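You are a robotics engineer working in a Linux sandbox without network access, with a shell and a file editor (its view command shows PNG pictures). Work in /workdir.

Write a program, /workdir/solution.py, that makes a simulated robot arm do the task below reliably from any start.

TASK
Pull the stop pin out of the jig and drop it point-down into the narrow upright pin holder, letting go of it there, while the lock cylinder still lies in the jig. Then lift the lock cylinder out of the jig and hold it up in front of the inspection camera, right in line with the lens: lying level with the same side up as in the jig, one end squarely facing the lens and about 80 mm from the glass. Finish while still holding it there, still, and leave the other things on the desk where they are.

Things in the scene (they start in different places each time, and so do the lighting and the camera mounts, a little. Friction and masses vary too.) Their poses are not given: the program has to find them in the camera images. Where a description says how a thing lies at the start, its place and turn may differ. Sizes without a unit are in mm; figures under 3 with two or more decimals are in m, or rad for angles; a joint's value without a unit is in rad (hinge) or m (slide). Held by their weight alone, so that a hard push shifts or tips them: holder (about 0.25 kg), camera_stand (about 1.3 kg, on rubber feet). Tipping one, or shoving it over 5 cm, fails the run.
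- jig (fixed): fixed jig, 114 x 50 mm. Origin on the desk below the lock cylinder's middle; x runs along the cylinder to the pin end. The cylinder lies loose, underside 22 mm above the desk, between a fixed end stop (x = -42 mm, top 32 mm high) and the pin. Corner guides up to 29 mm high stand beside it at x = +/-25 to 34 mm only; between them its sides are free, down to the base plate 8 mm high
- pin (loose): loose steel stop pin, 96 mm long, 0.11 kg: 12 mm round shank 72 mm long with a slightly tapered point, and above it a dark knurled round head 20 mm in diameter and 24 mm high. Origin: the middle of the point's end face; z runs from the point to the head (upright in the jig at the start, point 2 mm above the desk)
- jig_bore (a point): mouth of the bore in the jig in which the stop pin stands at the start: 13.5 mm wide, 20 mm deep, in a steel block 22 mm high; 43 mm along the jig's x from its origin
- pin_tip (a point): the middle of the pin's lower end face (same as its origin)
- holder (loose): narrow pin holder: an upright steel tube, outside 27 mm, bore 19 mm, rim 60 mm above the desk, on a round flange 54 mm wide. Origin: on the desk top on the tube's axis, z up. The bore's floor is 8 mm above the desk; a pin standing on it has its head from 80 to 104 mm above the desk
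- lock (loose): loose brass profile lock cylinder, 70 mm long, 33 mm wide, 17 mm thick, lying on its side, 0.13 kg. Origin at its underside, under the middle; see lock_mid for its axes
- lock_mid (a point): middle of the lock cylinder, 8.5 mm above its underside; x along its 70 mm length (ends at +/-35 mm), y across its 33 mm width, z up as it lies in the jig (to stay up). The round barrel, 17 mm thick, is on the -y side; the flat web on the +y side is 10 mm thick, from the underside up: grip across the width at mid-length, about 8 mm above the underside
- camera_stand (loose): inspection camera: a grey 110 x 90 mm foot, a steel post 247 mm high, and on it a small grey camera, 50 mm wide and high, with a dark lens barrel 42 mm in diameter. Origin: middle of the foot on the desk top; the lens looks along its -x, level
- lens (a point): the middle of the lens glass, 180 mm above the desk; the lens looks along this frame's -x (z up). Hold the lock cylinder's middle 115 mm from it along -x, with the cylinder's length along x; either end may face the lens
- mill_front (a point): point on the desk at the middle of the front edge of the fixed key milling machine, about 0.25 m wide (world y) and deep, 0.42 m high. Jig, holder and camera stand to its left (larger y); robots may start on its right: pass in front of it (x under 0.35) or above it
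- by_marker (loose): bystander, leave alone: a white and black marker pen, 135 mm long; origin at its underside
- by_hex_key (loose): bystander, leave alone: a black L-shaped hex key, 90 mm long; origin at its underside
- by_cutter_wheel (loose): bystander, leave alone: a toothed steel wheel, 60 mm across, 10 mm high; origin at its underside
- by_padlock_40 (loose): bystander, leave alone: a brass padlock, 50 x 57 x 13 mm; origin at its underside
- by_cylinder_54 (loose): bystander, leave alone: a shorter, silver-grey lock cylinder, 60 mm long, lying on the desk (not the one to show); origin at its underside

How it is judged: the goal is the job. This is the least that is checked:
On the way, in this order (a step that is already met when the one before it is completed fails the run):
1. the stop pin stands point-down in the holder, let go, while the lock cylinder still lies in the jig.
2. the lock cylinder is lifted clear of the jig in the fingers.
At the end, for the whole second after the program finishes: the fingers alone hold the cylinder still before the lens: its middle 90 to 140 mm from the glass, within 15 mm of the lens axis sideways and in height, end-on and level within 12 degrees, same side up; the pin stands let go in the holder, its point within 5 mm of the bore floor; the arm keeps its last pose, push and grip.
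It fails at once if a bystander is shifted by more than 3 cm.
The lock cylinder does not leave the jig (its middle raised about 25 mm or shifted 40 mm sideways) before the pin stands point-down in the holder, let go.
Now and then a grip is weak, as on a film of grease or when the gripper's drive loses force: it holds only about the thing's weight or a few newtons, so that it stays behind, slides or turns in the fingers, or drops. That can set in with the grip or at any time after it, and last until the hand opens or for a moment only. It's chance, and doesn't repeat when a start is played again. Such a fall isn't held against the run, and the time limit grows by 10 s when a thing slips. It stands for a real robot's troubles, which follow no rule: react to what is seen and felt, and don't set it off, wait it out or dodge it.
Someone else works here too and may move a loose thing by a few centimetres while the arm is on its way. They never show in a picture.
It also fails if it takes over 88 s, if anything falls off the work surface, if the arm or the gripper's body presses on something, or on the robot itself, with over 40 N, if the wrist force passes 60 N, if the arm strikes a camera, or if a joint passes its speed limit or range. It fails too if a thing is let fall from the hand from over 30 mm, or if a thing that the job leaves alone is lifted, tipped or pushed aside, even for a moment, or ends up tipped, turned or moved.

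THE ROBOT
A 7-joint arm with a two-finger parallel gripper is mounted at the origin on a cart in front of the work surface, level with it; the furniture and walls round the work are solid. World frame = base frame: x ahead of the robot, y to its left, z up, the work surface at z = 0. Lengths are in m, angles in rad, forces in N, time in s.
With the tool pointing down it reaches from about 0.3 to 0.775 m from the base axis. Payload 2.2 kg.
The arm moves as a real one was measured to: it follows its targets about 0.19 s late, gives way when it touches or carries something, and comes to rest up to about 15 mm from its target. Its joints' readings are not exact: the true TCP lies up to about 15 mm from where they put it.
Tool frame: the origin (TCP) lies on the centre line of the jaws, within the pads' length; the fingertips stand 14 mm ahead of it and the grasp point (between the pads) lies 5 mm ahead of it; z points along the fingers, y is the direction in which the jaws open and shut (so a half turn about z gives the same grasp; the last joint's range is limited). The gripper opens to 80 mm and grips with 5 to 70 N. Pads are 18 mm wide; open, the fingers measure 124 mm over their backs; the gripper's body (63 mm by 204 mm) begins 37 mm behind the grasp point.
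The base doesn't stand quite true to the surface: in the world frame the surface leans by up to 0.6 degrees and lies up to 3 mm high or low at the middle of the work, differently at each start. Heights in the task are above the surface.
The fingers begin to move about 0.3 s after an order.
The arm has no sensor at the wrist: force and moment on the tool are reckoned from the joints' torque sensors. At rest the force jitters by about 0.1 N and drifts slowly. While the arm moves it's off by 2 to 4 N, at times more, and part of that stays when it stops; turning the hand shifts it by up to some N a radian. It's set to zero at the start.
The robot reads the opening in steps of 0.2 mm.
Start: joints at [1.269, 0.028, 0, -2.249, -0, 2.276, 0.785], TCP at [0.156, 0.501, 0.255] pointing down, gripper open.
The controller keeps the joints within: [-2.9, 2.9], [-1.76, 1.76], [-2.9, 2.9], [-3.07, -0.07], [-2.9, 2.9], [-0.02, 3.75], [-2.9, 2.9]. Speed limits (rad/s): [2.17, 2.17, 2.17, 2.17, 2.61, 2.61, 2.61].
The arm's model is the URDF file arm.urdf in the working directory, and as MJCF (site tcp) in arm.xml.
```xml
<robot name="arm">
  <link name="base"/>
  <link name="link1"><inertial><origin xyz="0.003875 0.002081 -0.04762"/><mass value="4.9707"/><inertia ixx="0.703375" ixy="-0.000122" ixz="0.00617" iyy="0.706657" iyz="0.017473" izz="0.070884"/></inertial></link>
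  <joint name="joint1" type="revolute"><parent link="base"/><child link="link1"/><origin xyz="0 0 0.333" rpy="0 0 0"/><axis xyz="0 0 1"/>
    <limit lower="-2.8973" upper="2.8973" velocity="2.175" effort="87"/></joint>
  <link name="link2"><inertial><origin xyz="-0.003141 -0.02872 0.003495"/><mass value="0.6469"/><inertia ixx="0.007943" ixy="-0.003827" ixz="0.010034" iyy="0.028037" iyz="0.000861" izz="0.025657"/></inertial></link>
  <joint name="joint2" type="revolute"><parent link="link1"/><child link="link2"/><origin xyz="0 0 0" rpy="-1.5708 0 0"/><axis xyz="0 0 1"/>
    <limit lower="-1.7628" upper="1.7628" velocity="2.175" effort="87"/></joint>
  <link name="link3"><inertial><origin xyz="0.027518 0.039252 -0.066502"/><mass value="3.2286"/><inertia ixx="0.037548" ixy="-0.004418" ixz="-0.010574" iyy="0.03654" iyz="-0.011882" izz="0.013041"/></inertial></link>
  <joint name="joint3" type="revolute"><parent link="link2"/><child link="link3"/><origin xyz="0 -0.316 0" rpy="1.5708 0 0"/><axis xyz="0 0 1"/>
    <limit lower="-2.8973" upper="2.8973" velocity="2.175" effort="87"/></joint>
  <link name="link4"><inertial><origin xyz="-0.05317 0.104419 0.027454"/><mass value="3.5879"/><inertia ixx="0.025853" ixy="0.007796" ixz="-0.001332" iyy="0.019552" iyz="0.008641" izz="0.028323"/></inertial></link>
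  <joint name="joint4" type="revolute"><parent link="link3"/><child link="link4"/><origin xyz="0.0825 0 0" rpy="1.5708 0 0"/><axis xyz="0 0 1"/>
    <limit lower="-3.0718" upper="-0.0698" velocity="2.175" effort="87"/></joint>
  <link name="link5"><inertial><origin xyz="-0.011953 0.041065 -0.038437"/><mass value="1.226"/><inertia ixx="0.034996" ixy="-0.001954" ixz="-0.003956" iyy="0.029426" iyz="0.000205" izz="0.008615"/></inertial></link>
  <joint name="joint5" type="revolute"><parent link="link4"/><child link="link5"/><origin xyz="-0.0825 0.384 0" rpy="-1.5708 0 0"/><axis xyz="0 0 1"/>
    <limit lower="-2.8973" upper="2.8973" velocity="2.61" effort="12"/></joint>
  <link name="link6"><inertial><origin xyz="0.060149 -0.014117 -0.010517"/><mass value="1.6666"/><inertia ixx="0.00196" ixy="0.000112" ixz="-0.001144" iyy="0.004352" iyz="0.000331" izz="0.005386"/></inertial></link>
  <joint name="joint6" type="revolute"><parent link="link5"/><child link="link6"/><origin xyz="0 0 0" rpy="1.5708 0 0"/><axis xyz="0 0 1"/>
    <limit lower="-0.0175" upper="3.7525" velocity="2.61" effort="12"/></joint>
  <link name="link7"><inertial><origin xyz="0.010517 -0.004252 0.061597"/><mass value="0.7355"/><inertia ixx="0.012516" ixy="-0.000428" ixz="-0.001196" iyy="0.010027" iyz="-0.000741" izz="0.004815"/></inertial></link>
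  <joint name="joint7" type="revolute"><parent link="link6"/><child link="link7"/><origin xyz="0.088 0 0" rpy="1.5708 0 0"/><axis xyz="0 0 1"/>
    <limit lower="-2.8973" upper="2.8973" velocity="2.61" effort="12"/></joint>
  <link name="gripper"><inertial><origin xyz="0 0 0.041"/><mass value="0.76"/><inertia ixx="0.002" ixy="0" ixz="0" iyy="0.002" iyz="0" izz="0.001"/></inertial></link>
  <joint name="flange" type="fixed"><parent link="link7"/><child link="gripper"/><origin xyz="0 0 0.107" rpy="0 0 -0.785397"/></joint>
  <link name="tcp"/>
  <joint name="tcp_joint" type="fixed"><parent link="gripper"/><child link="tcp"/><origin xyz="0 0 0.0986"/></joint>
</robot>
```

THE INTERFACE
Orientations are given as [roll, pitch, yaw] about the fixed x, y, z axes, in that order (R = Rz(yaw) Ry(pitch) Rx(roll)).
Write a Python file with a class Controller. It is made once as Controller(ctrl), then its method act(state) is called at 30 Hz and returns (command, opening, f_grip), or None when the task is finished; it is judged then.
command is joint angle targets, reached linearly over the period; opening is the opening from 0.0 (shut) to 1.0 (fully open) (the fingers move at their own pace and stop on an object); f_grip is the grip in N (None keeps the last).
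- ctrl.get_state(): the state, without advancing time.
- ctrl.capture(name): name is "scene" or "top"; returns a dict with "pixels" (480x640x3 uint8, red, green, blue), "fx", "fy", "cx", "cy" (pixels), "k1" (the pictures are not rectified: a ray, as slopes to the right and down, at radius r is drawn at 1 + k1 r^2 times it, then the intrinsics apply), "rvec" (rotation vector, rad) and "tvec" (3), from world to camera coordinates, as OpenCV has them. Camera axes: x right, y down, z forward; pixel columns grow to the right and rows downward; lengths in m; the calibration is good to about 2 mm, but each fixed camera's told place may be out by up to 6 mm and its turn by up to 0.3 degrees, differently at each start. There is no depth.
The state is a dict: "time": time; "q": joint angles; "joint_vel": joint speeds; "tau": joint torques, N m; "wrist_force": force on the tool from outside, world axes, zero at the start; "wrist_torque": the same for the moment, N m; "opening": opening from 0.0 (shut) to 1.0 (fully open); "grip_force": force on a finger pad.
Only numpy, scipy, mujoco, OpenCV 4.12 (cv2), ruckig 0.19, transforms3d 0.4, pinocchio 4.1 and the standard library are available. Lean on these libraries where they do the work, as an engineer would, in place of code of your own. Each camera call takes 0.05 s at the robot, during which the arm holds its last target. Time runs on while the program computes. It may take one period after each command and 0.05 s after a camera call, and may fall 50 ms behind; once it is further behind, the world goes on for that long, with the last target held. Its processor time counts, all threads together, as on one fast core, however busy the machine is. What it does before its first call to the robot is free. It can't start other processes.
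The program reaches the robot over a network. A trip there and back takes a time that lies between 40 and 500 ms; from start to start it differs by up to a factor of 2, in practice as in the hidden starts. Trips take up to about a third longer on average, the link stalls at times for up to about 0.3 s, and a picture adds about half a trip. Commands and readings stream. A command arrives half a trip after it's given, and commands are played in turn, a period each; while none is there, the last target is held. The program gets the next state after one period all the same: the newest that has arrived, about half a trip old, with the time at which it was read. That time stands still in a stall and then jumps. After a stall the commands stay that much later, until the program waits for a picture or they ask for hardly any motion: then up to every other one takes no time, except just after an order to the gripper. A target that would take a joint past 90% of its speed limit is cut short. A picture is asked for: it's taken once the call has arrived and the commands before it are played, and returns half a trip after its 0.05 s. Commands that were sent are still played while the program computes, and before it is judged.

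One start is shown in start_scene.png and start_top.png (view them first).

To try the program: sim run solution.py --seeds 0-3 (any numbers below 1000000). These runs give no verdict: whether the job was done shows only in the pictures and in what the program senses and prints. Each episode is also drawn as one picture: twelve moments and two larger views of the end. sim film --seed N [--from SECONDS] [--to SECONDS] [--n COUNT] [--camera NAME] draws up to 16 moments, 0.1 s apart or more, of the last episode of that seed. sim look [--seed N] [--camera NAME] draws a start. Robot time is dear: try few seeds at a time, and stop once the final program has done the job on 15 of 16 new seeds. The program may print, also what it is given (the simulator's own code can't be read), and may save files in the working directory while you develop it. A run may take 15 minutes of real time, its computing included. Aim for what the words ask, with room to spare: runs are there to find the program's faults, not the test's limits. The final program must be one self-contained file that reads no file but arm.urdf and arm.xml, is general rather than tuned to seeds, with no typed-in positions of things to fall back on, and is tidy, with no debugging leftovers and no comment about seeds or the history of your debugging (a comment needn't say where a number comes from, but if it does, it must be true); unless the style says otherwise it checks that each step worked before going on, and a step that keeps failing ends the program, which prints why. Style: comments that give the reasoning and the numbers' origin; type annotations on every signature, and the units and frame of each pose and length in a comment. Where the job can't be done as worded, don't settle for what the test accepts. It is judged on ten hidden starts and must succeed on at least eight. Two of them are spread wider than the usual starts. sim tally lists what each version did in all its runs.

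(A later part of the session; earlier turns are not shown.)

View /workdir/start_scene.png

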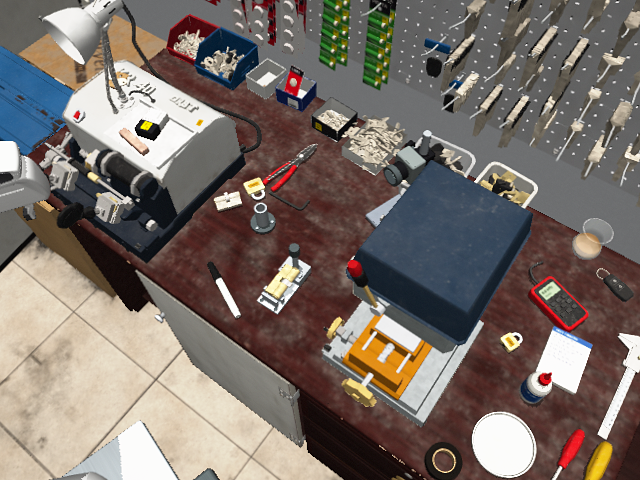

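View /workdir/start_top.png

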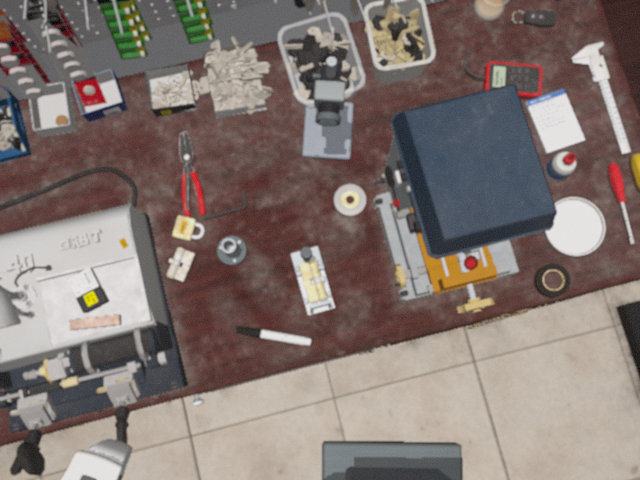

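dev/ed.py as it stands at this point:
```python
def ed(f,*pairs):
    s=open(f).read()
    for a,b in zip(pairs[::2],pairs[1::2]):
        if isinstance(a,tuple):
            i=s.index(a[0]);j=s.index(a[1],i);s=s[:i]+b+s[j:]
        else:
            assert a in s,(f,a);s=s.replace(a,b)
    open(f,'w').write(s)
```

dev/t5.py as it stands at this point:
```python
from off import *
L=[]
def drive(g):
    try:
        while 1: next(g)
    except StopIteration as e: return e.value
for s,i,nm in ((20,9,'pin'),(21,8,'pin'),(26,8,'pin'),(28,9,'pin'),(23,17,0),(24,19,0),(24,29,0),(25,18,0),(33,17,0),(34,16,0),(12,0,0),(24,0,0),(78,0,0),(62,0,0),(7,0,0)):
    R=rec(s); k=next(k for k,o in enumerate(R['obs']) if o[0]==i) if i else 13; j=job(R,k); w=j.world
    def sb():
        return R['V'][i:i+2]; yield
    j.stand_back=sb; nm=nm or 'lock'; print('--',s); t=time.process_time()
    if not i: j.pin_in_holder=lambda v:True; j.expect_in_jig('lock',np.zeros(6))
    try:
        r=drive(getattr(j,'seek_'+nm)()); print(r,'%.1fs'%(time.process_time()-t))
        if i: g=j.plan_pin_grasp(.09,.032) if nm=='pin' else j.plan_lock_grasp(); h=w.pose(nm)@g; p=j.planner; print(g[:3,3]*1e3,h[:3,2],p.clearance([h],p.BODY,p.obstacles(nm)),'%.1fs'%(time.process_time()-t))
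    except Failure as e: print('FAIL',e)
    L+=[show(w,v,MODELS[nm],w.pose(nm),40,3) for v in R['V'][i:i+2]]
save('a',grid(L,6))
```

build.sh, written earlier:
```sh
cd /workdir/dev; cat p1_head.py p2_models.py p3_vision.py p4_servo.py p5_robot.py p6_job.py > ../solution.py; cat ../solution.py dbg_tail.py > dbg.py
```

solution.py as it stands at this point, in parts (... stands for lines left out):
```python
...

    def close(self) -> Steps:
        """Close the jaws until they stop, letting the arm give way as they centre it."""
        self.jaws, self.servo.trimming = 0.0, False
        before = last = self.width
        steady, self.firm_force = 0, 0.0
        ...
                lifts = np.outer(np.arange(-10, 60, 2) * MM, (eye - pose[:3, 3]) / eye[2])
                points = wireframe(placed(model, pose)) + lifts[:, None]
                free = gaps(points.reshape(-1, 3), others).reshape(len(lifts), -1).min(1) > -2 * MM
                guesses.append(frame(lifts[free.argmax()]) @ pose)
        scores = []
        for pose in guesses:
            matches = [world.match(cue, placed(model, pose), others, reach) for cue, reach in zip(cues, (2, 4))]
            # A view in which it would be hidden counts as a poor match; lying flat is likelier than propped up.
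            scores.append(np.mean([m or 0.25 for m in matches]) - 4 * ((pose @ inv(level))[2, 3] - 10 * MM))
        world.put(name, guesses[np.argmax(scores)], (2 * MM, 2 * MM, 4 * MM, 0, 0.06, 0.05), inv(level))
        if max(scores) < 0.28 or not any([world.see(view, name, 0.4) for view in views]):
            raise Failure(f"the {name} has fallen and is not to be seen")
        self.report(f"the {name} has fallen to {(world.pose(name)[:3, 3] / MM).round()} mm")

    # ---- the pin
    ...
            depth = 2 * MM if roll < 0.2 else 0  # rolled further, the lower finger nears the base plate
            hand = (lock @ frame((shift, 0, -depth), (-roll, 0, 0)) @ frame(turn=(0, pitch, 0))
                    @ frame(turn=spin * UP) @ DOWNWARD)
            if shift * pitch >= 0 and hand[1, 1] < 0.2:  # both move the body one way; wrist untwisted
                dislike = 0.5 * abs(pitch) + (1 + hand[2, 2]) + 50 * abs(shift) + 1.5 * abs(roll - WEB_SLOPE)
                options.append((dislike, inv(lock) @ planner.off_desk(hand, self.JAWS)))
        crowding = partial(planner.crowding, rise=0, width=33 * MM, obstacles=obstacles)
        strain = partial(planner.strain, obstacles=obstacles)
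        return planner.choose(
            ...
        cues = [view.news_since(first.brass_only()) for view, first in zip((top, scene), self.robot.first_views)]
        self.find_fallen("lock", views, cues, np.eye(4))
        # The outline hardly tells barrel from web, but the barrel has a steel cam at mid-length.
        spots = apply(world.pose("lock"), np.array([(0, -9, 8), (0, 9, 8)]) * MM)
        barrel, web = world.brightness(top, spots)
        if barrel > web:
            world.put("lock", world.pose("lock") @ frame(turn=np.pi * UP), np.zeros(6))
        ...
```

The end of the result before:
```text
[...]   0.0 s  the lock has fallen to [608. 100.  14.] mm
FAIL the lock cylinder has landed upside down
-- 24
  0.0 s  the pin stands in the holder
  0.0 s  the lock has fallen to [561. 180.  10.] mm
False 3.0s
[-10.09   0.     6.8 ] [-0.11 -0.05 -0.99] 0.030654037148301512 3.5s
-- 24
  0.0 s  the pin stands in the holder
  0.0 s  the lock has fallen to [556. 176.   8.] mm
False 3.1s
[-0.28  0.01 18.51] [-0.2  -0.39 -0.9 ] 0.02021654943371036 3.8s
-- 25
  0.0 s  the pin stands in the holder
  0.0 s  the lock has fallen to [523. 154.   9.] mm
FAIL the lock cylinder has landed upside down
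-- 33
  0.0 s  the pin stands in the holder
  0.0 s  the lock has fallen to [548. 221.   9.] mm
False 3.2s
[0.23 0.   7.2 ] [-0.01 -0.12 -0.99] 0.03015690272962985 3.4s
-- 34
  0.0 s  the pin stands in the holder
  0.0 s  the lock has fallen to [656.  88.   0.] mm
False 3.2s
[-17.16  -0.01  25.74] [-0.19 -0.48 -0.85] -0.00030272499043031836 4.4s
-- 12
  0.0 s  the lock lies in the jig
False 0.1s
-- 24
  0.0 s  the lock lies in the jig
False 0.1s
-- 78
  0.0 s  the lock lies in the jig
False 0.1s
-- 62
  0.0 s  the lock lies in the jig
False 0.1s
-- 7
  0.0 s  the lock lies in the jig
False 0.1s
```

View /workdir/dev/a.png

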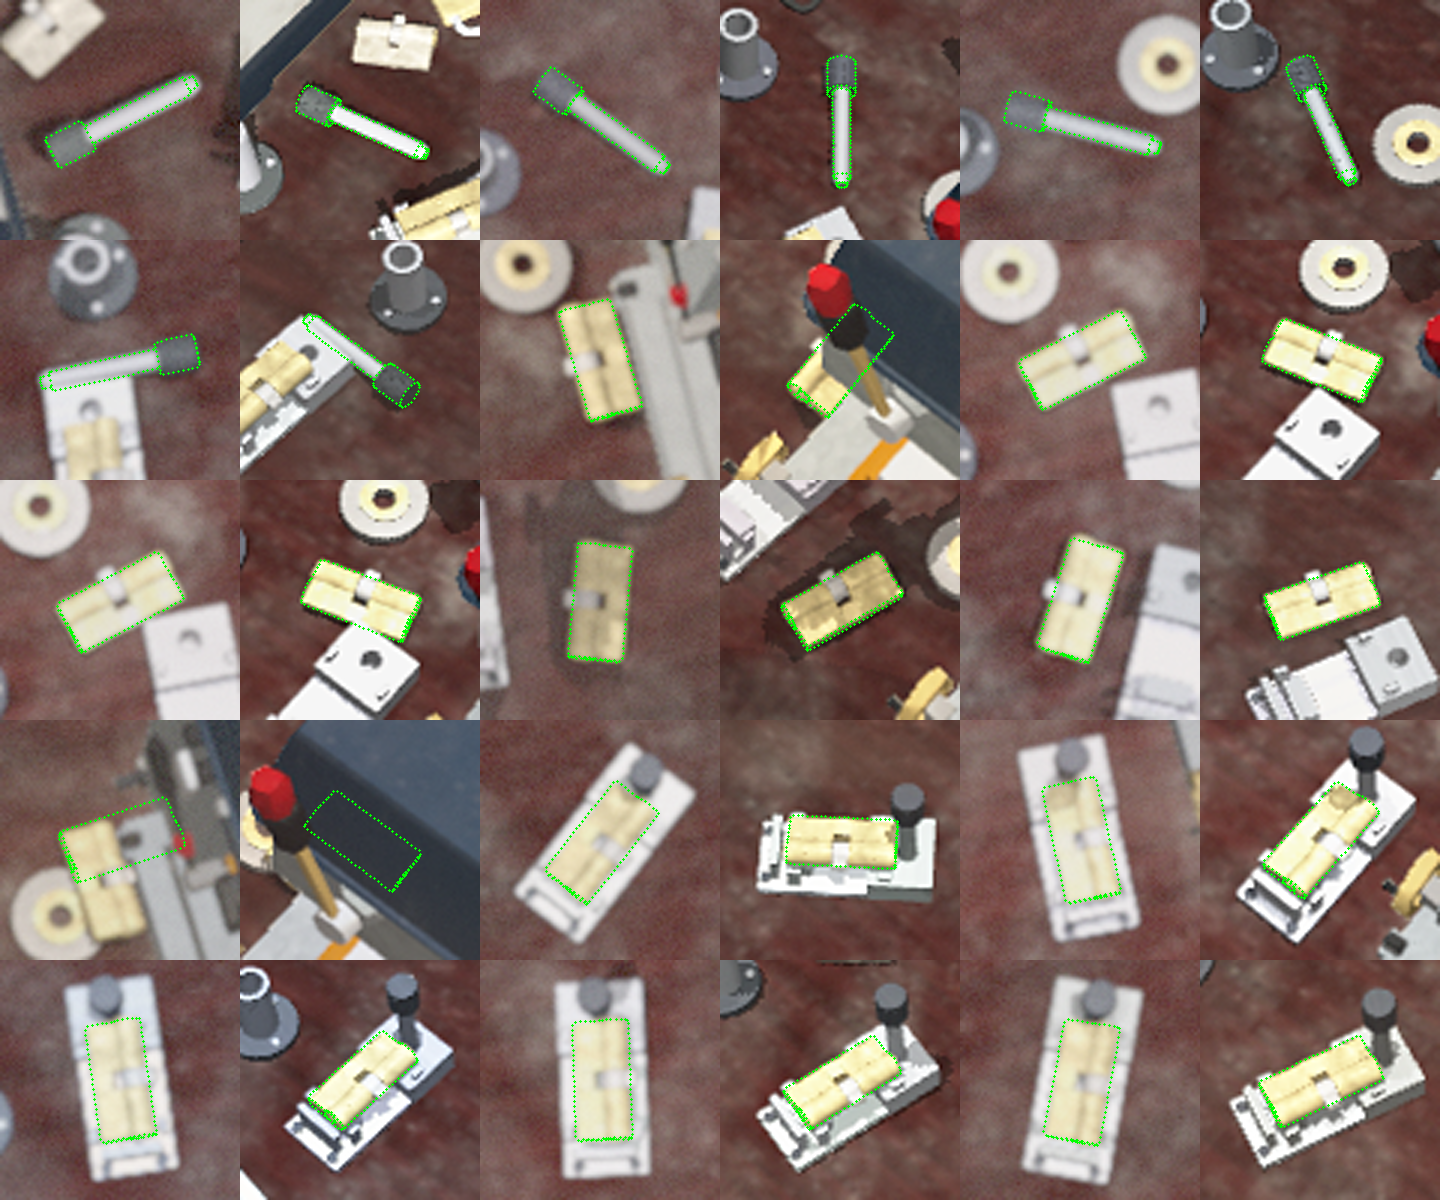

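```bash
cd /workdir/dev && python - <<'E'
from ed import ed
ed('p6_job.py','''                guesses.append(frame(lifts[free.argmax()]) @ pose)
''','''                guesses += [frame(lift) @ pose for lift in lifts[free][:1]]
''',
('        world.put(name, guesses[np.argmax','        self.report(f"the {name} has fallen to'),
'''        if max(scores, default=0) > 0.28:
            world.put(name, guesses[np.argmax(scores)], (2 * MM, 2 * MM, 4 * MM, 0, 0.06, 0.05), inv(level))
        if name not in world.nominal or not any([world.see(view, name, 0.4) for view in views]):
            raise Failure(f"the {name} has fallen and is not to be seen")
''',
('            if shift * pitch >= 0','        crowding = partial(planner.crowding'),
'''            grasp = inv(lock) @ planner.off_desk(hand, self.JAWS)
            # Shift and pitch move the body the same way, the wrist is untwisted, and the pads reach the web.
            if shift * pitch >= 0 and hand[1, 1] < 0.2 and grasp[2, 3] < 9 * MM:
                dislike = 0.5 * abs(pitch) + (1 + hand[2, 2]) + 50 * abs(shift) + 1.5 * abs(roll - WEB_SLOPE)
                options.append((dislike, grasp))
''',
'''barrel, web = world.brightness(top, spots)''','''barrel, web = world.brightness(top, spots) + world.brightness(scene, spots)''',
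"[(0, -9, 8), (0, 9, 8)]","[(0, -11, 7), (0, 11, 7)]")
E
sh build.sh; python t5.py | sed -n 17,48p; sed -n '/^# -* job/,$p' ../solution.py; python -m pyflakes ../solution.py; awk 'length>115' ../solution.py
```

```text
-- 23
  0.0 s  the pin stands in the holder
  0.0 s  the lock has fallen to [608. 100.  14.] mm
FAIL the lock cylinder has landed upside down
-- 24
  0.0 s  the pin stands in the holder
  0.0 s  the lock has fallen to [561. 180.  10.] mm
False 3.1s
[-10.09   0.     6.8 ] [-0.11 -0.05 -0.99] 0.030654037148301512 3.5s
-- 24
  0.0 s  the pin stands in the holder
  0.0 s  the lock has fallen to [556. 176.   8.] mm
False 3.1s
[-15.15   0.     8.13] [-0.11 -0.04 -0.99] 0.03004127743603057 3.5s
-- 25
  0.0 s  the pin stands in the holder
  0.0 s  the lock has fallen to [523. 154.   9.] mm
FAIL the lock cylinder has landed upside down
-- 33
  0.0 s  the pin stands in the holder
  0.0 s  the lock has fallen to [548. 221.   9.] mm
FAIL the lock cylinder has landed upside down
-- 34
  0.0 s  the pin stands in the holder
  0.0 s  the lock has fallen to [625. 104.  29.] mm
False 2.9s
FAIL the hand has no room or reach to grip the lock and show it
-- 12
  0.0 s  the lock lies in the jig
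False 0.1s
-- 24
  0.0 s  the lock lies in the jig
# --------------------------------------------------------------------------------- job

class Job:
    """The task, step by step."""

    TRIES = 4
    DESK_AREA = np.array([(0.30, 0.02), (0.90, 0.52)])  # (x, y) corners: left of the mill
    # Hand poses: one that hides nothing on the desk, and two in full view of both cameras.
    LOOKOUT = frame((0.25, 0.33, 0.26), 0.5 * UP) @ DOWNWARD
    CALIBRATION = [frame((0.40, 0.33, 0.28), 1.25 * UP) @ DOWNWARD,
                   frame((0.42, 0.22, 0.17), 1.2 * UP) @ frame(turn=(0, 0.25, 0)) @ DOWNWARD]
    JAWS = 48 * MM  # opening to reach round things: 7 mm to spare on either side of the lock
    HINGE = 90 * MM  # from the pin's point: gripped here, its head stays on the pads as it turns

    def __init__(self, robot: Robot) -> None:
        self.robot, self.world, self.planner = robot, robot.world, robot.planner

    def run(self) -> Steps:
        self.survey()
        yield from self.calibrate()
        yield from self.persist("the pin won't go into the holder", self.stow_pin, self.seek_pin)
        yield from self.persist("the lock cylinder can't be shown", self.show_lock, self.seek_lock)

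    def report(self, message: str) -> None:
        print(f"{self.robot.state['time']:5.1f} s  {message}")

    def persist(self, trouble: str, attempt: Callable[[], Steps], seek: Callable[[], Steps]) -> Steps:
        """Repeat a step until it works, looking for its thing afresh after each miss."""
        for _ in range(self.TRIES):
            try:
                if (yield from attempt()):
                    return
            except Slip:
                self.report(f"the {self.world.carried} slipped from the fingers")
                yield from self.robot.open(self.JAWS)
            if (yield from seek()):
                return
        raise Failure(f"{trouble} after {self.TRIES} tries")

    # ---- looking

    def survey(self) -> None:
        """Find everything in the first pictures, before the arm hides any of it."""
        world, views = self.world, self.robot.first_views
        right_of_work = np.array([(0.45, -0.2), (0.8, 0.15)])
        # Name, model, height of its main edges (m), area, yaws (degrees), least agreement.
        for name, model, level, area, yaws, least in (
                ("mill", MODELS["mill"], 0.361, right_of_work, range(-30, 46, 2), 0.3),
                ("stand", MODELS["stand"], 0.010, self.DESK_AREA, range(-72, 73, 4), 0.35),
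                ("jig", LOADED_JIG, 0.015, self.DESK_AREA, range(0, 360, 5), 0.45),
                ("holder", MODELS["holder"], 0.007, self.DESK_AREA, [0], 0.5)):
            found = world.find(views[0], model, np.eye(4), level, area, np.radians(yaws))
            if not found or found[0][0] < least:
                raise Failure(f"the {name} is not to be seen")
            world.put(name, found[0][1], (8 * MM, 8 * MM, 0, 0, 0, 0.04 * (len(yaws) > 1)))
            # The mill's model is too rough to say anything about how the cameras differ.
            for view in views[:1] if name == "mill" else views:
                world.observe(view, model, partial(world.pose, name), world.solids(name), 0.4)
        self.expect_in_jig("pin", np.zeros(6))
        self.expect_in_jig("lock", np.zeros(6))

    def expect_in_jig(self, name: str, spread: Sequence[float]) -> None:
        self.world.put(name, self.world.pose("jig") @ (PIN_IN_JIG if name == "pin" else LOCK_IN_JIG), spread)

    def calibrate(self) -> Steps:
        """Show the hand to both cameras, to tie the joint readings to what they see."""
        self.robot.jaws = self.JAWS
        seen = 0
        for pose in self.CALIBRATION:
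            yield from self.robot.travel(pose)
            yield from self.robot.settle(8 * MM)
            seen += self.world.see_hand([self.robot.look("top"), self.robot.look("scene")])
        if seen < 3:
            raise Failure("the cameras don't find the hand")
        self.expect_in_jig("pin", np.zeros(6))
        self.expect_in_jig("lock", np.zeros(6))

    def see_again(self, name: str, views: Sequence[View]) -> bool:
        """Find the holder or the stand anew, as someone may have moved it by a few centimetres."""
        world, seen = self.world, False
        spread = np.array([MM, MM, 0, 0, 0, 0.004 if name == "stand" else 0])
        for view in views:
            before = world.pose(name)
            # A new place is believed only if much is in sight there and it fits clearly better.
            unmoved = world.match(view, placed(MODELS[name], before), world.blockers(view, name))
            world.put(name, before, 16 * spread)
            if world.see(view, name, max(0.45, unmoved + 0.15), fewest=80):
                self.report(f"the {name} has moved by {norm(difference(world.pose(name), before)[:3]) / MM:.0f} mm")
            world.put(name, world.pose(name), 2 * spread)
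            seen |= world.see(view, name, 0.42, fewest=50) > 0
        return seen

    def stand_back(self) -> Steps:
        """Take the arm out of the way; returns a view from each camera."""
        robot = self.robot
        if robot.aim[2, 3] < 0.13:
            yield from robot.line(at_height(robot.aim, 0.14), 0.1)
        yield from robot.travel(self.LOOKOUT)
        yield from robot.settle(15 * MM)
        return [robot.look("top"), robot.look("scene")]

    # ---- picking up

    def pick(self, name: str, grasp: Array, rise: float, size: float, weight: float) -> Steps:
        """Grip a thing from rise (m) above; returns whether the jaws closed on its size (m).

        grasp is the hand's pose in the thing's frame; weight is in N.
        """
        robot, world, jaws = self.robot, self.world, self.robot.jaws
        yield from robot.travel(backed(world.pose(name) @ grasp, rise))
        yield from robot.settle(3 * MM)
        # A new sighting shifts the whole estimate a little; the thing goes along with the jig.
        from_jig = inv(world.pose("jig")) @ world.pose(name)
        self.world.see_hand([robot.look("top"), robot.look("scene")])
        goal = world.pose("jig") @ from_jig @ grasp
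        landed = not (yield from robot.line(goal, 0.045, guarded=True))
        if landed and robot.hand[2, 3] - goal[2, 3] > 4 * MM:
            self.report(f"the hand landed on something on its way to the {name}")
            yield from robot.ease_off()
            return False
        yield from robot.ease_off() if landed else robot.settle(1 * MM)
        for _ in range(self.TRIES):
            yield from robot.close()
            fits = abs(robot.width - size) < 3 * MM
            if fits and not robot.grip_is_weak:
                # The pads centre and align the thing, except along and about their own faces.
                miss = difference(inv(robot.hand) @ goal, np.eye(4)) * (1, 0, 1, 0, 1, 0)
                world.put(name, frame(miss[:3], miss[3:]) @ inv(grasp), np.zeros(6))
                world.carried, robot.servo.load = name, weight
                return True
            self.report(f"poor grip on the {name}: {robot.width / MM:.1f} mm, {robot.state['grip_force']:.0f} N")
            yield from robot.open(jaws)
            if not fits:
                break
        return False

    def grip_holds(self, view: View) -> bool:
        """Whether the carried lock is seen to be where it is thought to be in the hand."""
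        world, gripped = self.world, self.world.pose("lock")
        world.put("lock", gripped, (2 * MM, 1 * MM, 4 * MM, 0.02, 0.15, 0))
        seen = world.see(view.brass_only(), "lock", 0.5, fewest=25)
        shift, turn = norm(difference(world.pose("lock"), gripped).reshape(2, 3), axis=1)
        world.put("lock", gripped, np.zeros(6))
        # Without a slip, a picture puts it up to about 4 mm and 3 degrees from where it was gripped.
        return seen > 0 and shift < 5 * MM and turn < np.radians(5)

    def inspect_grip(self) -> Steps:
        """Measure the carried lock's pose in the hand; returns False if it isn't seen.

        From above a turn looks much like a slide, so the hand rolls away from the scene
        camera until that sees the lock's side, under the gripper's body.
        """
        robot, world, planner = self.robot, self.world, self.planner
        self.report("taking a closer look at the lock in the fingers")
        obstacles, gripped = planner.obstacles(), world.pose("lock")
        options = []
        for left, up, yaw, roll in itertools.product(
                (-0.04, 0, 0.04), (0, 0.04), np.radians(range(-40, 41, 15)), np.radians((15, 25, 35, 45))):
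            spot = robot.aim[:3, 3] + (-0.02, left, up)
            hand = frame(spot, yaw * UP) @ frame(turn=(-roll, 0, 0)) @ inv(gripped)
            turn = norm(difference(hand, robot.aim)[3:])
            options.append((8 * max(0, 0.85 - self.awry(hand)) + 0.4 * turn + 3 * (abs(left) + up), hand))
        # Other brass behind the lock would merge with its silhouette.
        brass, points = robot.first_views[1].brass_only(), wireframe(placed(MODELS["lock"], gripped))
        yield from robot.travel(planner.choose(
            "inspect its grip", options,
            lambda hand: 6 * world.brightness(brass, apply(hand, points)).mean() / 255,
            lambda hand: planner.crowding(hand, 0, robot.width, obstacles),
            lambda hand: planner.strain(hand, obstacles) + 2 * planner.concealment(hand, robot.width)))
        yield from robot.settle(5 * MM)
        robot.faltered = False
        view = robot.look("scene")
        world.see_hand([view])
        return world.refit_grip(view.brass_only())

    def find_fallen(self, name: str, views: Sequence[View], cues: Sequence[View], level: Array) -> None:
        """Find a dropped thing, lying on the desk or propped up on something.

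        cues are the top and scene views with clutter removed. level is the thing's pose
        with its length along x and its middle at the origin.
        """
        world, model = self.world, MODELS[name]
        world.forget(name)
        others, eye = world.solids(), world.camera("top")[:3, 3]
        # From above, a gentle slope hardly shows; a steep one needs a search of its own.
        guesses = []
        for slope, variations in ((0, range(-32, 33, 8)), (50, (-10, 0, 10)), (-50, (-10, 0, 10))):
            height = 30 * MM if slope else 10 * MM
            rest = frame(height * UP, (0, np.radians(slope), 0)) @ level
            found = world.find(cues[0], model, rest, height, self.DESK_AREA, np.radians(range(0, 360, 8)))
            for (_, pose), variation in itertools.product(found[:2], np.radians(variations)):
                pose = pose @ inv(level) @ frame(turn=(0, variation, 0)) @ level
                # It lies as low on the line of sight as the desk and the known things allow.
                lifts = np.outer(np.arange(-10, 60, 2) * MM, (eye - pose[:3, 3]) / eye[2])
                points = wireframe(placed(model, pose)) + lifts[:, None]
                free = gaps(points.reshape(-1, 3), others).reshape(len(lifts), -1).min(1) > -2 * MM
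                guesses += [frame(lift) @ pose for lift in lifts[free][:1]]
        scores = []
        for pose in guesses:
            matches = [world.match(cue, placed(model, pose), others, reach) for cue, reach in zip(cues, (2, 4))]
            # A view in which it would be hidden counts as a poor match; lying flat is likelier than propped up.
            scores.append(np.mean([m or 0.25 for m in matches]) - 4 * ((pose @ inv(level))[2, 3] - 10 * MM))
        if max(scores, default=0) > 0.28:
            world.put(name, guesses[np.argmax(scores)], (2 * MM, 2 * MM, 4 * MM, 0, 0.06, 0.05), inv(level))
        if name not in world.nominal or not any([world.see(view, name, 0.4) for view in views]):
            raise Failure(f"the {name} has fallen and is not to be seen")
        self.report(f"the {name} has fallen to {(world.pose(name)[:3, 3] / MM).round()} mm")

    # ---- the pin

    def stow_pin(self) -> Steps:
        """One try at taking the pin to the holder; returns whether it is seen standing there."""
        robot, world = self.robot, self.world
        hangs_plumb = world.pose("pin")[2, 2] > 0.98  # as it does if it is gripped standing
        robot.jaws = self.JAWS if hangs_plumb else 32 * MM  # on the desk there is little room
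        grasp = self.plan_pin_grasp(83 * MM if hangs_plumb else self.HINGE, robot.jaws)
        # The pads give by about 2 mm on the 20 mm head.
        if not (yield from self.pick("pin", grasp, 0.045, 18 * MM, 1.1)):
            return False
        if not hangs_plumb:
            yield from self.right_pin()
        # At these heights the scene camera sees the point clear of the rim, each time before
        # another background.
        for height in RIM + (35 + 12 * np.arange(self.TRIES)) * MM:
            yield from robot.line(at_height(robot.aim, height + norm(world.pose("pin")[:3, 3])), 0.06)
            if (yield from self.aim_pin(height, hangs_plumb)):
                if (yield from self.lower_pin()):
                    break
                hangs_plumb = False
        else:
            raise Failure("the pin's point doesn't find the holder's bore")
        yield from robot.open(self.JAWS)
        yield from robot.line(raised(robot.aim, 0.07), 0.08)
        yield from robot.settle(5 * MM)
        return self.pin_in_holder([robot.look("scene")])

    def plan_pin_grasp(self, along: float, jaws: float) -> Array:
        """The hand's pose in the pin's frame, along (m) from its point, for jaws this wide (m)."""
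        planner, pin, obstacles = self.planner, self.world.pose("pin"), self.planner.obstacles("pin")
        options = []
        for spin, pitch in itertools.product(np.radians(np.arange(0, 360, 7.5)), np.radians(range(-120, 121, 15))):
            hand = pin @ frame(along * UP, spin * UP) @ frame(turn=(0, pitch, 0)) @ DOWNWARD
            if hand[2, 2] < -0.75 and abs(hand[2, 1]) < 0.3:  # from above, with the jaws about level
                grasp = inv(pin) @ planner.off_desk(hand, jaws)
< truncated lines 277-321 >
...ield from robot.line(clear_of_block @ robot.aim, 0.05)

    def awry(self, hand: Array) -> float:
        """0 when the scene camera looks between the jaws, rising as the hand's long side turns to it."""
        ray = hand[:3, 3] - self.world.camera("scene")[:3, 3]
        return float(abs(hand[:3, 1] @ ray) / norm(ray))

    def over_holder(self, height: float, hand: Array) -> Array:
        """The hand pose, turned much as this one, that holds the pin upright on the holder's axis
        with its point at height (m)."""
        in_hand = self.world.pose("pin")
        spin = heading((hand @ in_hand)[:3, 0])
        return frame(self.world.pose("holder")[:3, 3] + height * UP, spin * UP) @ inv(in_hand)

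    def aim_pin(self, height: float, hangs_plumb: bool) -> Steps:
        """Sight the pin with its point at height (m), then bring that to just over the bore's mouth.

        Returns whether it is seen to be there.
        """
        robot = self.robot
        view = yield from self.hover_pin(height)
        if not self.see_again("holder", [view]):  # perhaps it has been moved behind the hand
            yield from robot.line(raised(robot.aim, 0.1), 0.1)
            yield from robot.settle(10 * MM)
            self.see_again("holder", [robot.look("scene")])
            return False
        if not self.sight_pin(view, hangs_plumb):
            return False
        if self.off_axis() > 6 * MM:
            self.sight_pin((yield from self.hover_pin(height)), hangs_plumb)
        yield from robot.line(self.over_holder(RIM + 12 * MM, robot.aim), 0.05)
        yield from robot.settle(0.8 * MM, self.world.pose("pin")[:3, 3])
        self.see_again("holder", [robot.look("scene")])
        return self.off_axis() < 3 * MM  # the bore leaves 3.5 mm, the taper 2 mm more

    def sight_pin(self, view: View, hangs_plumb: bool) -> bool:
        """Correct the pin's pose in the hand from a view; returns whether that pose can be relied on.

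        A slide down between the pads looks the same as a turn towards the camera. A pin that
        hangs plumb can only have slid; in any other it is the turn that is in doubt.
        """
        world, gripped = self.world, self.world.pose("pin")
        hand = inv(gripped)  # pin frame
        pivot = frame(hand[:3, 3], (heading(hand[:3, 1]) - np.pi / 2) * UP)  # y along the jaws' axis
        slide, roll, turn = (6 * MM, 0.01, 0.01) if hangs_plumb else (2 * MM, 0.02, 0.06)
        world.put("pin", gripped, (0.5 * MM, 0.7 * MM, slide, roll, turn, 0), pivot)
        seen = world.see(view, "pin", 0.45) > 0
        if hangs_plumb and inv(world.pose("pin"))[2, 3] < 79 * MM:  # it can't slide up: that was clutter
            world.put("pin", gripped, np.zeros(6))
        return seen or hangs_plumb

    def off_axis(self) -> float:
        """How far (m) the carried pin's point is from the holder's axis."""
        return norm((inv(self.world.pose("holder")) @ self.robot.hand @ self.world.pose("pin"))[:2, 3])

    def hover_pin(self, height: float) -> Steps:
        """Hold the pin's point over the holder at height (m); returns the scene camera's view.

        The hand turns about the pin so as to have room all the way down and not to hide it.
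        """
        robot, planner = self.robot, self.planner
        obstacles = planner.obstacles()
        hands = [self.over_holder(height, frame(turn=spin * UP) @ robot.aim)
                 for spin in np.radians(range(-180, 180, 10))]
        yield from robot.travel(planner.choose(
            "hold the pin over the holder",
            [(self.awry(hand) + 0.15 * norm(difference(hand, robot.aim)[3:]), hand) for hand in hands],
            lambda hand: planner.crowding(raised(hand, BORE_FLOOR - height), height, self.JAWS, obstacles),
            lambda hand: planner.strain(raised(hand, BORE_FLOOR - height), obstacles),
            lambda hand: planner.concealment(hand, robot.width)))
        yield from robot.settle(3 * MM)
        view = robot.look("scene")
        self.world.see_hand([view])
        return view

    def lower_pin(self) -> Steps:
        """Lower the pin to the bore's floor; returns whether it got there."""
        robot, world = self.robot, self.world
        if (yield from robot.line(self.over_holder(BORE_FLOOR, robot.aim), 0.035, guarded=True)):
            yield from robot.settle(2 * MM)
        else:
            yield from robot.line(at_height(robot.aim, robot.hand[2, 3]), 0.03)  # stop pushing
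        height = (robot.hand @ world.pose("pin"))[2, 3]
        if height > (BORE_FLOOR + RIM) / 2:
            self.report("the pin met the holder's rim")  # which tells how far down its point hangs
            world.put("pin", world.pose("pin") @ frame((RIM - height) * UP), np.zeros(6))
            return False
        self.see_again("holder", [robot.look("scene")])
        return self.off_axis() < 7 * MM

    def pin_in_holder(self, views: Sequence[View]) -> bool:
        """Whether the last of the views, the scene camera's, shows the pin standing in the holder.

        An empty holder's far rim is 0.8 to 3 times as bright as the side of its tube. The pin's
        head covers it and is 0.3 to 0.6 times as bright; if it leans off it, its outline must show.
        """
        world = self.world
        world.forget("pin")
        self.see_again("holder", views)
        foot = world.pose("holder")[:3, 3]
        facing = frame(foot, heading(world.camera("scene")[:3, 3] - foot) * UP)
        spots = apply(facing, np.array([(13.5, 0, 35), (-11.5, 0, 60)]) * MM)
        tube, far_rim = world.brightness(views[-1], spots)
        # It may lean by up to 0.13 rad, about the middle of the bore.
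        world.put("pin", frame(foot + BORE_FLOOR * UP), (MM, MM, 0, 0.05, 0.05, 0), frame(26 * MM * UP))
        outlined = far_rim < 1.15 * tube and world.see(views[-1], "pin", 0.45)
        if not outlined and far_rim > 0.72 * tube:
            world.forget("pin")
            return False
        self.report("the pin stands in the holder")
        return True

    def seek_pin(self) -> Steps:
        """Find the pin after a miss; returns True if it stands in the holder after all."""
        views = yield from self.stand_back()
        if self.pin_in_holder(views):
            return True
        self.expect_in_jig("pin", (0.5 * MM, 0.5 * MM, 0, 0.03, 0.03, 0))
        if not all(self.world.see(view, "pin", 0.35) for view in views[::-1]):
            cues = [view.news_since(first) for view, first in zip(views, self.robot.first_views)]
            self.find_fallen("pin", views, cues, frame((-48 * MM, 0, 0), (0, np.pi / 2, 0)))
        return False

    # ---- the lock cylinder

    def show_lock(self) -> Steps:
        """One try at holding the lock before the lens; returns whether it is firmly held there."""
        robot, world = self.robot, self.world
        self.see_again("stand", [robot.look("top")])
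        robot.jaws = self.JAWS
        # The pads give by about 1.5 mm on its 33 mm.
        if not (yield from self.pick("lock", self.plan_lock_grasp(), 0.09, 32 * MM, 1.3)):
            return False
        seat = robot.aim
        yield from robot.line(at_height(seat, 0.13), 0.06)
        if not robot.grip_is_weak:
            self.see_again("stand", [robot.look("top")])  # at the lens the arm may hide it
            if (yield from self.present_lock()):
                return True
        self.report("the grip has gone weak: setting the lock down to grip it again")
        yield from robot.travel(at_height(seat, 0.13))
        yield from robot.line(seat, 0.05, guarded=True)
        yield from robot.wait(0.3)  # the arm's lag
        yield from robot.ease_off()
        yield from robot.open(self.JAWS)
        return False

    def present_lock(self) -> Steps:
        """Line the carried lock up with the lens until the pictures agree; False if the grip weakens."""
        robot, world = self.robot, self.world
        inspected = False
        for tries_left in reversed(range(self.TRIES)):
            yield from robot.travel(self.plan_display())
            yield from robot.settle(1.5 * MM)
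            views = [robot.look("top"), robot.look("scene")]
            world.see_hand(views)
            self.see_again("stand", views)
            robot.servo.trimming = False  # lets friction bring the arm to a dead stop
            yield from robot.wait(0.2)
            robot.servo.trimming = True
            if robot.grip_is_weak:
                return False
            if robot.faltered or not (inspected or self.grip_holds(views[1])):
                inspected = tries_left > 0 and (yield from self.inspect_grip())
                continue
            error = difference(self.plan_display(), robot.hand)
            if norm(error[:3]) < 4 * MM and norm(error[3:]) < 0.05:
                lock = inv(world.pose("stand") @ LENS) @ robot.hand @ world.pose("lock")
                self.report(f"the lock's middle is held at {(lock[:3, 3] / MM).round()} mm in the lens's frame")
                return True
        raise Failure("the pictures don't confirm that the lock cylinder is in line with the lens")

    def plan_lock_grasp(self) -> Array:
        """The hand's pose in the lock's frame, with room both where it lies and before the lens.

        The best grip is at the middle and square to the web. Pitching about the jaws' axis
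        swings the body past the stowed pin, and rolling swings it away from the mill; the
        lock was seen to stay level in a grip rolled by 22 degrees.
        """
        planner, lock, obstacles = self.planner, self.world.pose("lock"), self.planner.obstacles("lock")
        options = []
        for shift, pitch, roll, spin in itertools.product(
                np.arange(-15, 16, 5) * MM, np.radians([0, -15, 15, -28, 28, -40, 40, -50, 50]),
                np.radians([0, 7, 15, 22]), (0, np.pi)):
            depth = 2 * MM if roll < 0.2 else 0  # rolled further, the lower finger nears the base plate
            hand = (lock @ frame((shift, 0, -depth), (-roll, 0, 0)) @ frame(turn=(0, pitch, 0))
                    @ frame(turn=spin * UP) @ DOWNWARD)
            grasp = inv(lock) @ planner.off_desk(hand, self.JAWS)
            # Shift and pitch move the body the same way, the wrist is untwisted, and the pads reach the web.
            if shift * pitch >= 0 and hand[1, 1] < 0.2 and grasp[2, 3] < 9 * MM:
                dislike = 0.5 * abs(pitch) + (1 + hand[2, 2]) + 50 * abs(shift) + 1.5 * abs(roll - WEB_SLOPE)
                options.append((dislike, grasp))
        crowding = partial(planner.crowding, rise=0, width=33 * MM, obstacles=obstacles)
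        strain = partial(planner.strain, obstacles=obstacles)
        return planner.choose(
            "grip the lock and show it", options,
            lambda grasp: max(crowding(lock @ grasp), crowding(lock @ grasp, rise=0.09, width=self.JAWS)),
            lambda grasp: planner.cheapest(self.displays(grasp), crowding)[0],
            lambda grasp: strain(lock @ grasp),
            lambda grasp: strain(planner.cheapest(self.displays(grasp), crowding)[1]))

    def displays(self, grasp: Array) -> list[tuple[float, Array]]:
        """(dislike, hand pose) options for showing the lock, held with this grasp (in its frame).

        It belongs on the lens's axis. Only where the mill leaves the hand no room there does
        it give way, back, to the left and in roll, by up to half of what the task allows.
        """
        spot = self.world.pose("stand") @ LENS @ frame((-115 * MM, 0, 0))
        if grasp[1, 1] > 0:  # either end may face the lens: take the one that spares the wrist
            grasp = frame(turn=np.pi * UP) @ grasp
        return [(1.2 * give, spot @ frame((-give * 8 * MM, give * 7.5 * MM, 0), (-give * 0.1, 0, 0)) @ grasp)
                for give in np.linspace(0, 1, 4)]

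    def plan_display(self) -> Array:
        """The hand pose that shows the carried lock to the lens."""
        crowding = partial(self.planner.crowding, rise=0, width=33 * MM, obstacles=self.planner.obstacles())
        return self.planner.choose("show the lock", self.displays(inv(self.world.pose("lock"))), crowding)

    def seek_lock(self) -> Steps:
        """Find the lock cylinder after a miss; returns False, as it has still to be shown."""
        world = self.world
        web_side = world.pose("lock")[:3, 1]  # as it left the fingers
        views = yield from self.stand_back()
        if not self.pin_in_holder(views):
            raise Failure("the pin has been knocked out of the holder")
        top, scene = (view.brass_only() for view in views)
        self.expect_in_jig("lock", (4 * MM, 0.7 * MM, 0.5 * MM, 0, 0, 0.02))
        if world.see(scene, "lock", 0.48) and world.see(top, "lock", 0.4):
            self.report("the lock lies in the jig")
            return False
        # Leaving out what was there at the start gets rid of the brass padlock.
        cues = [view.news_since(first.brass_only()) for view, first in zip((top, scene), self.robot.first_views)]
        self.find_fallen("lock", views, cues, np.eye(4))
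        # The outline hardly tells barrel from web, but the barrel has a steel cam at mid-length.
        spots = apply(world.pose("lock"), np.array([(0, -11, 7), (0, 11, 7)]) * MM)
        barrel, web = world.brightness(top, spots) + world.brightness(scene, spots)
        if barrel > web:
            world.put("lock", world.pose("lock") @ frame(turn=np.pi * UP), np.zeros(6))
        if world.pose("lock")[:3, 1] @ web_side < -0.5:
            raise Failure("the lock cylinder has landed upside down")
        return False


class Controller:
    """Runs the job one control period at a time."""

    def __init__(self, ctrl: Any) -> None:
        cv2.setNumThreads(1)  # the time of all threads counts, so more would only add overhead
        self.ctrl = ctrl
        self.kinematics = Kinematics()
        self.robot: Robot | None = None
        self.steps: Steps | None = None

    def act(self, state: dict[str, Any]) -> tuple[Array, float, float] | None:
        """Joint targets (rad), opening (0 to 1) and grip (N); None when the job is over."""
        if self.robot is None:
            self.robot = Robot(self.ctrl, self.kinematics, state)
            self.steps = Job(self.robot).run()
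        robot = self.robot
        robot.state = state
        try:
            next(self.steps)
        except StopIteration:
            return None
        except Failure as failure:
            print(f"Giving up: {failure}")
            return None
        return robot.servo.command(robot.state), robot.jaws / JAW_SPAN, robot.grip
../solution.py:1422:16: local variable 'world' is assigned to but never used
    def choose(self, purpose: str, options: Iterable[tuple[float, Array]], *costs: Callable[[Array], float]) -> Array:
                self.report(f"the {name} has moved by {norm(difference(world.pose(name), before)[:3]) / MM:.0f} mm")
```

```bash
cd /workdir/dev && python - <<'E'
from ed import ed
ed('p6_job.py',
('    def grip_holds','    def inspect_grip'),
'''    def grip_change(self, view: View) -> float | None:
        """How far the carried lock is seen to be from its supposed pose in the hand; None if it isn't seen.

        The unit is 5 mm or 5 degrees, which a picture seldom shows without a slip.
        """
        world, gripped = self.world, self.world.pose("lock")
        world.put("lock", gripped, (2 * MM, 1 * MM, 4 * MM, 0.02, 0.15, 0))
        seen = world.see(view.brass_only(), "lock", 0.5, fewest=25)
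        shift, turn = norm(difference(world.pose("lock"), gripped).reshape(2, 3), axis=1)
        world.put("lock", gripped, np.zeros(6))
        return max(shift / MM, np.degrees(turn)) / 5 if seen else None

''',
('            if robot.grip_is_weak:\n                return False\n            if robot.faltered','                inspected = tries_left'),
'''            change = self.grip_change(views[1])
            # A greasy grip keeps its force, and shows only in that the lock goes on moving.
            if robot.grip_is_weak or (inspected and change is not None and change > 2):
                return False
            if robot.faltered or (not inspected and (change is None or change > 1)):
''',
'''        seat = robot.aim
        yield from robot.line(at_height(seat, 0.13), 0.06)
''','''        picked_at, bed = robot.aim, robot.aim @ world.pose("lock")  # poses of hand and lock
        yield from robot.line(at_height(picked_at, 0.13), 0.06)
''',
'''to grip it again")
''','''to grip it again")
        seat = planner.choose("set the lock down", [(0, bed @ inv(world.pose("lock"))), (0.5, picked_at)],
                              partial(planner.crowding, rise=0.09, width=self.JAWS, obstacles=planner.obstacles()))
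''',
'''        robot, world = self.robot, self.world
        self.see_again("stand", [robot.look("top")])
        robot.jaws''','''        robot, world, planner = self.robot, self.world, self.planner
        self.see_again("stand", [robot.look("top")])
        robot.jaws''',
'''                self.report(f"the {name} has moved by {norm(difference(world.pose(name), before)[:3]) / MM:.0f} mm")
''','''                moved = norm(difference(world.pose(name), before)[:3])
                self.report(f"the {name} has moved by {moved / MM:.0f} mm")
''',
'''spread: Sequence[float]) -> None:
        self.world.put(name, self.world.pose("jig")''','''spread: Sequence[float]) -> None:
        """Suppose the pin or the lock to be in its place, give or take spread (m, rad, its own frame)."""
        self.world.put(name, self.world.pose("jig")''',
'''        self.world.see_hand([robot.look("top"), robot.look("scene")])
        goal''','''        world.see_hand([robot.look("top"), robot.look("scene")])
        goal''',
"# (x, y) corners: left of the mill","# (x, y) corners, m: left of the mill",
"# Hand poses: one that","# Hand poses (m, rad, desk frame): one that",
'''right_of_work = np.array([(0.45, -0.2), (0.8, 0.15)])''','''right_of_work = np.array([(0.45, -0.2), (0.8, 0.15)])  # (x, y) corners, m''',
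'''    HINGE = 90''','''    CLEAR = 0.13  # height (m) of the hand at which its fingers pass over the stowed pin
    HINGE = 90''',
'''        if robot.aim[2, 3] < 0.13:
            yield from robot.line(at_height(robot.aim, 0.14), 0.1)''','''        if robot.aim[2, 3] < self.CLEAR:
            yield from robot.line(at_height(robot.aim, self.CLEAR), 0.1)''',
"at_height(picked_at, 0.13)","at_height(picked_at, self.CLEAR)","at_height(seat, 0.13)","at_height(seat, self.CLEAR)",
'''(-11.5, 0, 60)]) * MM)''','''(-11.5, 0, 60)]) * MM)  # x towards the camera''',
'''(0, 11, 7)]) * MM)''','''(0, 11, 7)]) * MM)  # from the lock's frame''',
'''        grasp = self.plan_pin_grasp(83 * MM if''','''        # The middle of the head is 84 mm from the point.
        grasp = self.plan_pin_grasp(83 * MM if''',
)
ed('p5_robot.py','''    def choose(self, purpose: str, options: Iterable[tuple[float, Array]], *costs: Callable[[Array], float]) -> Array:''',
'''    def choose(self, purpose: str, options: Iterable[tuple[float, Array]],
               *costs: Callable[[Array], float]) -> Array:''',
"self.jaws, self.servo.trimming = 0.0, False","self.jaws, self.grip, self.servo.trimming = 0.0, self.GRIP, False")
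E
sh build.sh; python -m pyflakes ../solution.py; sed -n '/def plan_pin_grasp/,/def awry/p' ../solution.py; cd ..; sim run solution.py --seeds 200-203
```

```text
    def plan_pin_grasp(self, along: float, jaws: float) -> Array:
        """The hand's pose in the pin's frame, along (m) from its point, for jaws this wide (m)."""
        planner, pin, obstacles = self.planner, self.world.pose("pin"), self.planner.obstacles("pin")
        options = []
        for spin, pitch in itertools.product(np.radians(np.arange(0, 360, 7.5)), np.radians(range(-120, 121, 15))):
            hand = pin @ frame(along * UP, spin * UP) @ frame(turn=(0, pitch, 0)) @ DOWNWARD
            if hand[2, 2] < -0.75 and abs(hand[2, 1]) < 0.3:  # from above, with the jaws about level
                grasp = inv(pin) @ planner.off_desk(hand, jaws)
                if norm(grasp[:2, 3]) < 7 * MM:  # the pads reach 9 mm past the grasp point
                    options.append((1.5 * norm(hand[:2, 2]) + self.awry(hand), grasp))
        return planner.choose("grip the pin", options,
                              lambda grasp: planner.crowding(pin @ grasp, 0.09, jaws, obstacles),
                              lambda grasp: planner.strain(pin @ grasp, obstacles))

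    def right_pin(self) -> Steps:
        """Turn a pin that was picked up lying until it hangs down from the fingers.

        A hand that leaned over instead would hide the holder from both cameras. So the point is
        set against a side of the fixed jig's block, and the hand, gripping lightly, swings up
        over it while the head turns between the pads.
        """
        robot, world, planner = self.robot, self.world, self.planner
        gripped, obstacles = world.pose("pin"), planner.obstacles()
        slant = np.arctan2(abs(gripped[0, 2]), -gripped[2, 2])  # between pin and fingers
        from_hinge = (frame(turn=np.pi * (gripped[0, 2] < 0) * UP) @ DOWNWARD
                      @ frame(-apply(gripped, self.HINGE * UP)))

        def swing(upright: Array, left: float) -> Array:
            """The hand pose with this share of the swing left; the pin leans towards upright's x."""
            # Leaning by much over 45 degrees, the pin would be pushed along itself rather than turned.
            # While it leans it touches with its point, not with its 6 mm thick side.
            pin = upright @ frame((-left * 6 * MM, 0, 0), (0, left * min(slant, np.radians(48)), 0))
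            return pin @ frame(self.HINGE * UP, (0, -left * slant, 0)) @ from_hinge

        # The pin's poses (mm and degrees, jig frame) with its shank touching each free side of the block.
        sides = [(0.0, world.pose("jig") @ frame(np.array([x, y, 10]) * MM, np.radians(yaw) * UP))
                 for x, y, yaw in ((66, 0, 0), (42, 31, 90), (42, -31, -90))]
        upright = planner.choose(
            "stand the pin up", sides,
            lambda side: max(planner.crowding(swing(side, left), 0.06, robot.width, obstacles) for left in (0, 1)),
            lambda side: sum(planner.strain(swing(side, left), obstacles) for left in (0, 1)))
        yield from robot.line(at_height(robot.aim, 0.13), 0.08)
        clear_of_block = frame(12 * MM * upright[:3, 0])
        yield from robot.travel(raised(clear_of_block @ swing(upright, 1), 0.04))
        if not (yield from robot.line(clear_of_block @ swing(upright, 1), 0.05, guarded=True)):
            raise Failure("something lies where the pin was to be stood up")
        yield from robot.squeeze(robot.LIGHT_GRIP)
        yield from robot.line(swing(upright, 1), 0.03)
        yield from robot.trace([swing(upright, left) for left in np.linspace(1, 0, 21)[1:]], 2.2)
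        yield from robot.settle(2.5 * MM)
        yield from robot.squeeze(robot.GRIP)
        world.put("pin", inv(robot.hand) @ upright, np.zeros(6))
        yield from robot.line(clear_of_block @ robot.aim, 0.05)

    def awry(self, hand: Array) -> float:
seed 200: ran (29.42 s, 2.48 s of it while the program computed)
  peaks (forces smoothed over 0.04 s; joint_speed as a share of its limit): {'wrist_N': 2.67, 'joint_speed': 0.59}
  printed:
     18.8 s  the pin stands in the holder
     28.1 s  the lock's middle is held at [-115.   -1.   -0.] mm in the lens's frame
seed 201: ran (28.06 s, 2.47 s of it while the program computed)
  peaks (forces smoothed over 0.04 s; joint_speed as a share of its limit): {'wrist_N': 4.0, 'joint_speed': 0.5}
  printed:
     17.7 s  the pin stands in the holder
     26.7 s  the lock's middle is held at [-115.   -0.   -0.] mm in the lens's frame
seed 202: ran (29.01 s, 2.62 s of it while the program computed)
  peaks (forces smoothed over 0.04 s; joint_speed as a share of its limit): {'wrist_N': 3.08, 'joint_speed': 0.57}
  printed:
     18.4 s  the pin stands in the holder
     27.6 s  the lock's middle is held at [-114.    0.    0.] mm in the lens's frame
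seed 203: ran (35.74 s, 2.72 s of it while the program computed)
  peaks (forces smoothed over 0.04 s; joint_speed as a share of its limit): {'wrist_N': 2.64, 'joint_speed': 0.59}; upsets: ['holder was moved 23 mm at 8.6 s']
  printed:
     14.3 s  the holder has moved by 22 mm
     22.1 s  the pin stands in the holder
     34.4 s  the lock's middle is held at [-116.   -1.   -0.] mm in the lens's frame
seed 200 drawn, picture: /workdir/pics/film_74_200.png
seed 201 drawn, picture: /workdir/pics/film_74_201.png
seed 202 drawn, picture: /workdir/pics/film_74_202.png
seed 203 drawn, picture: /workdir/pics/film_74_203.png
4 run
```

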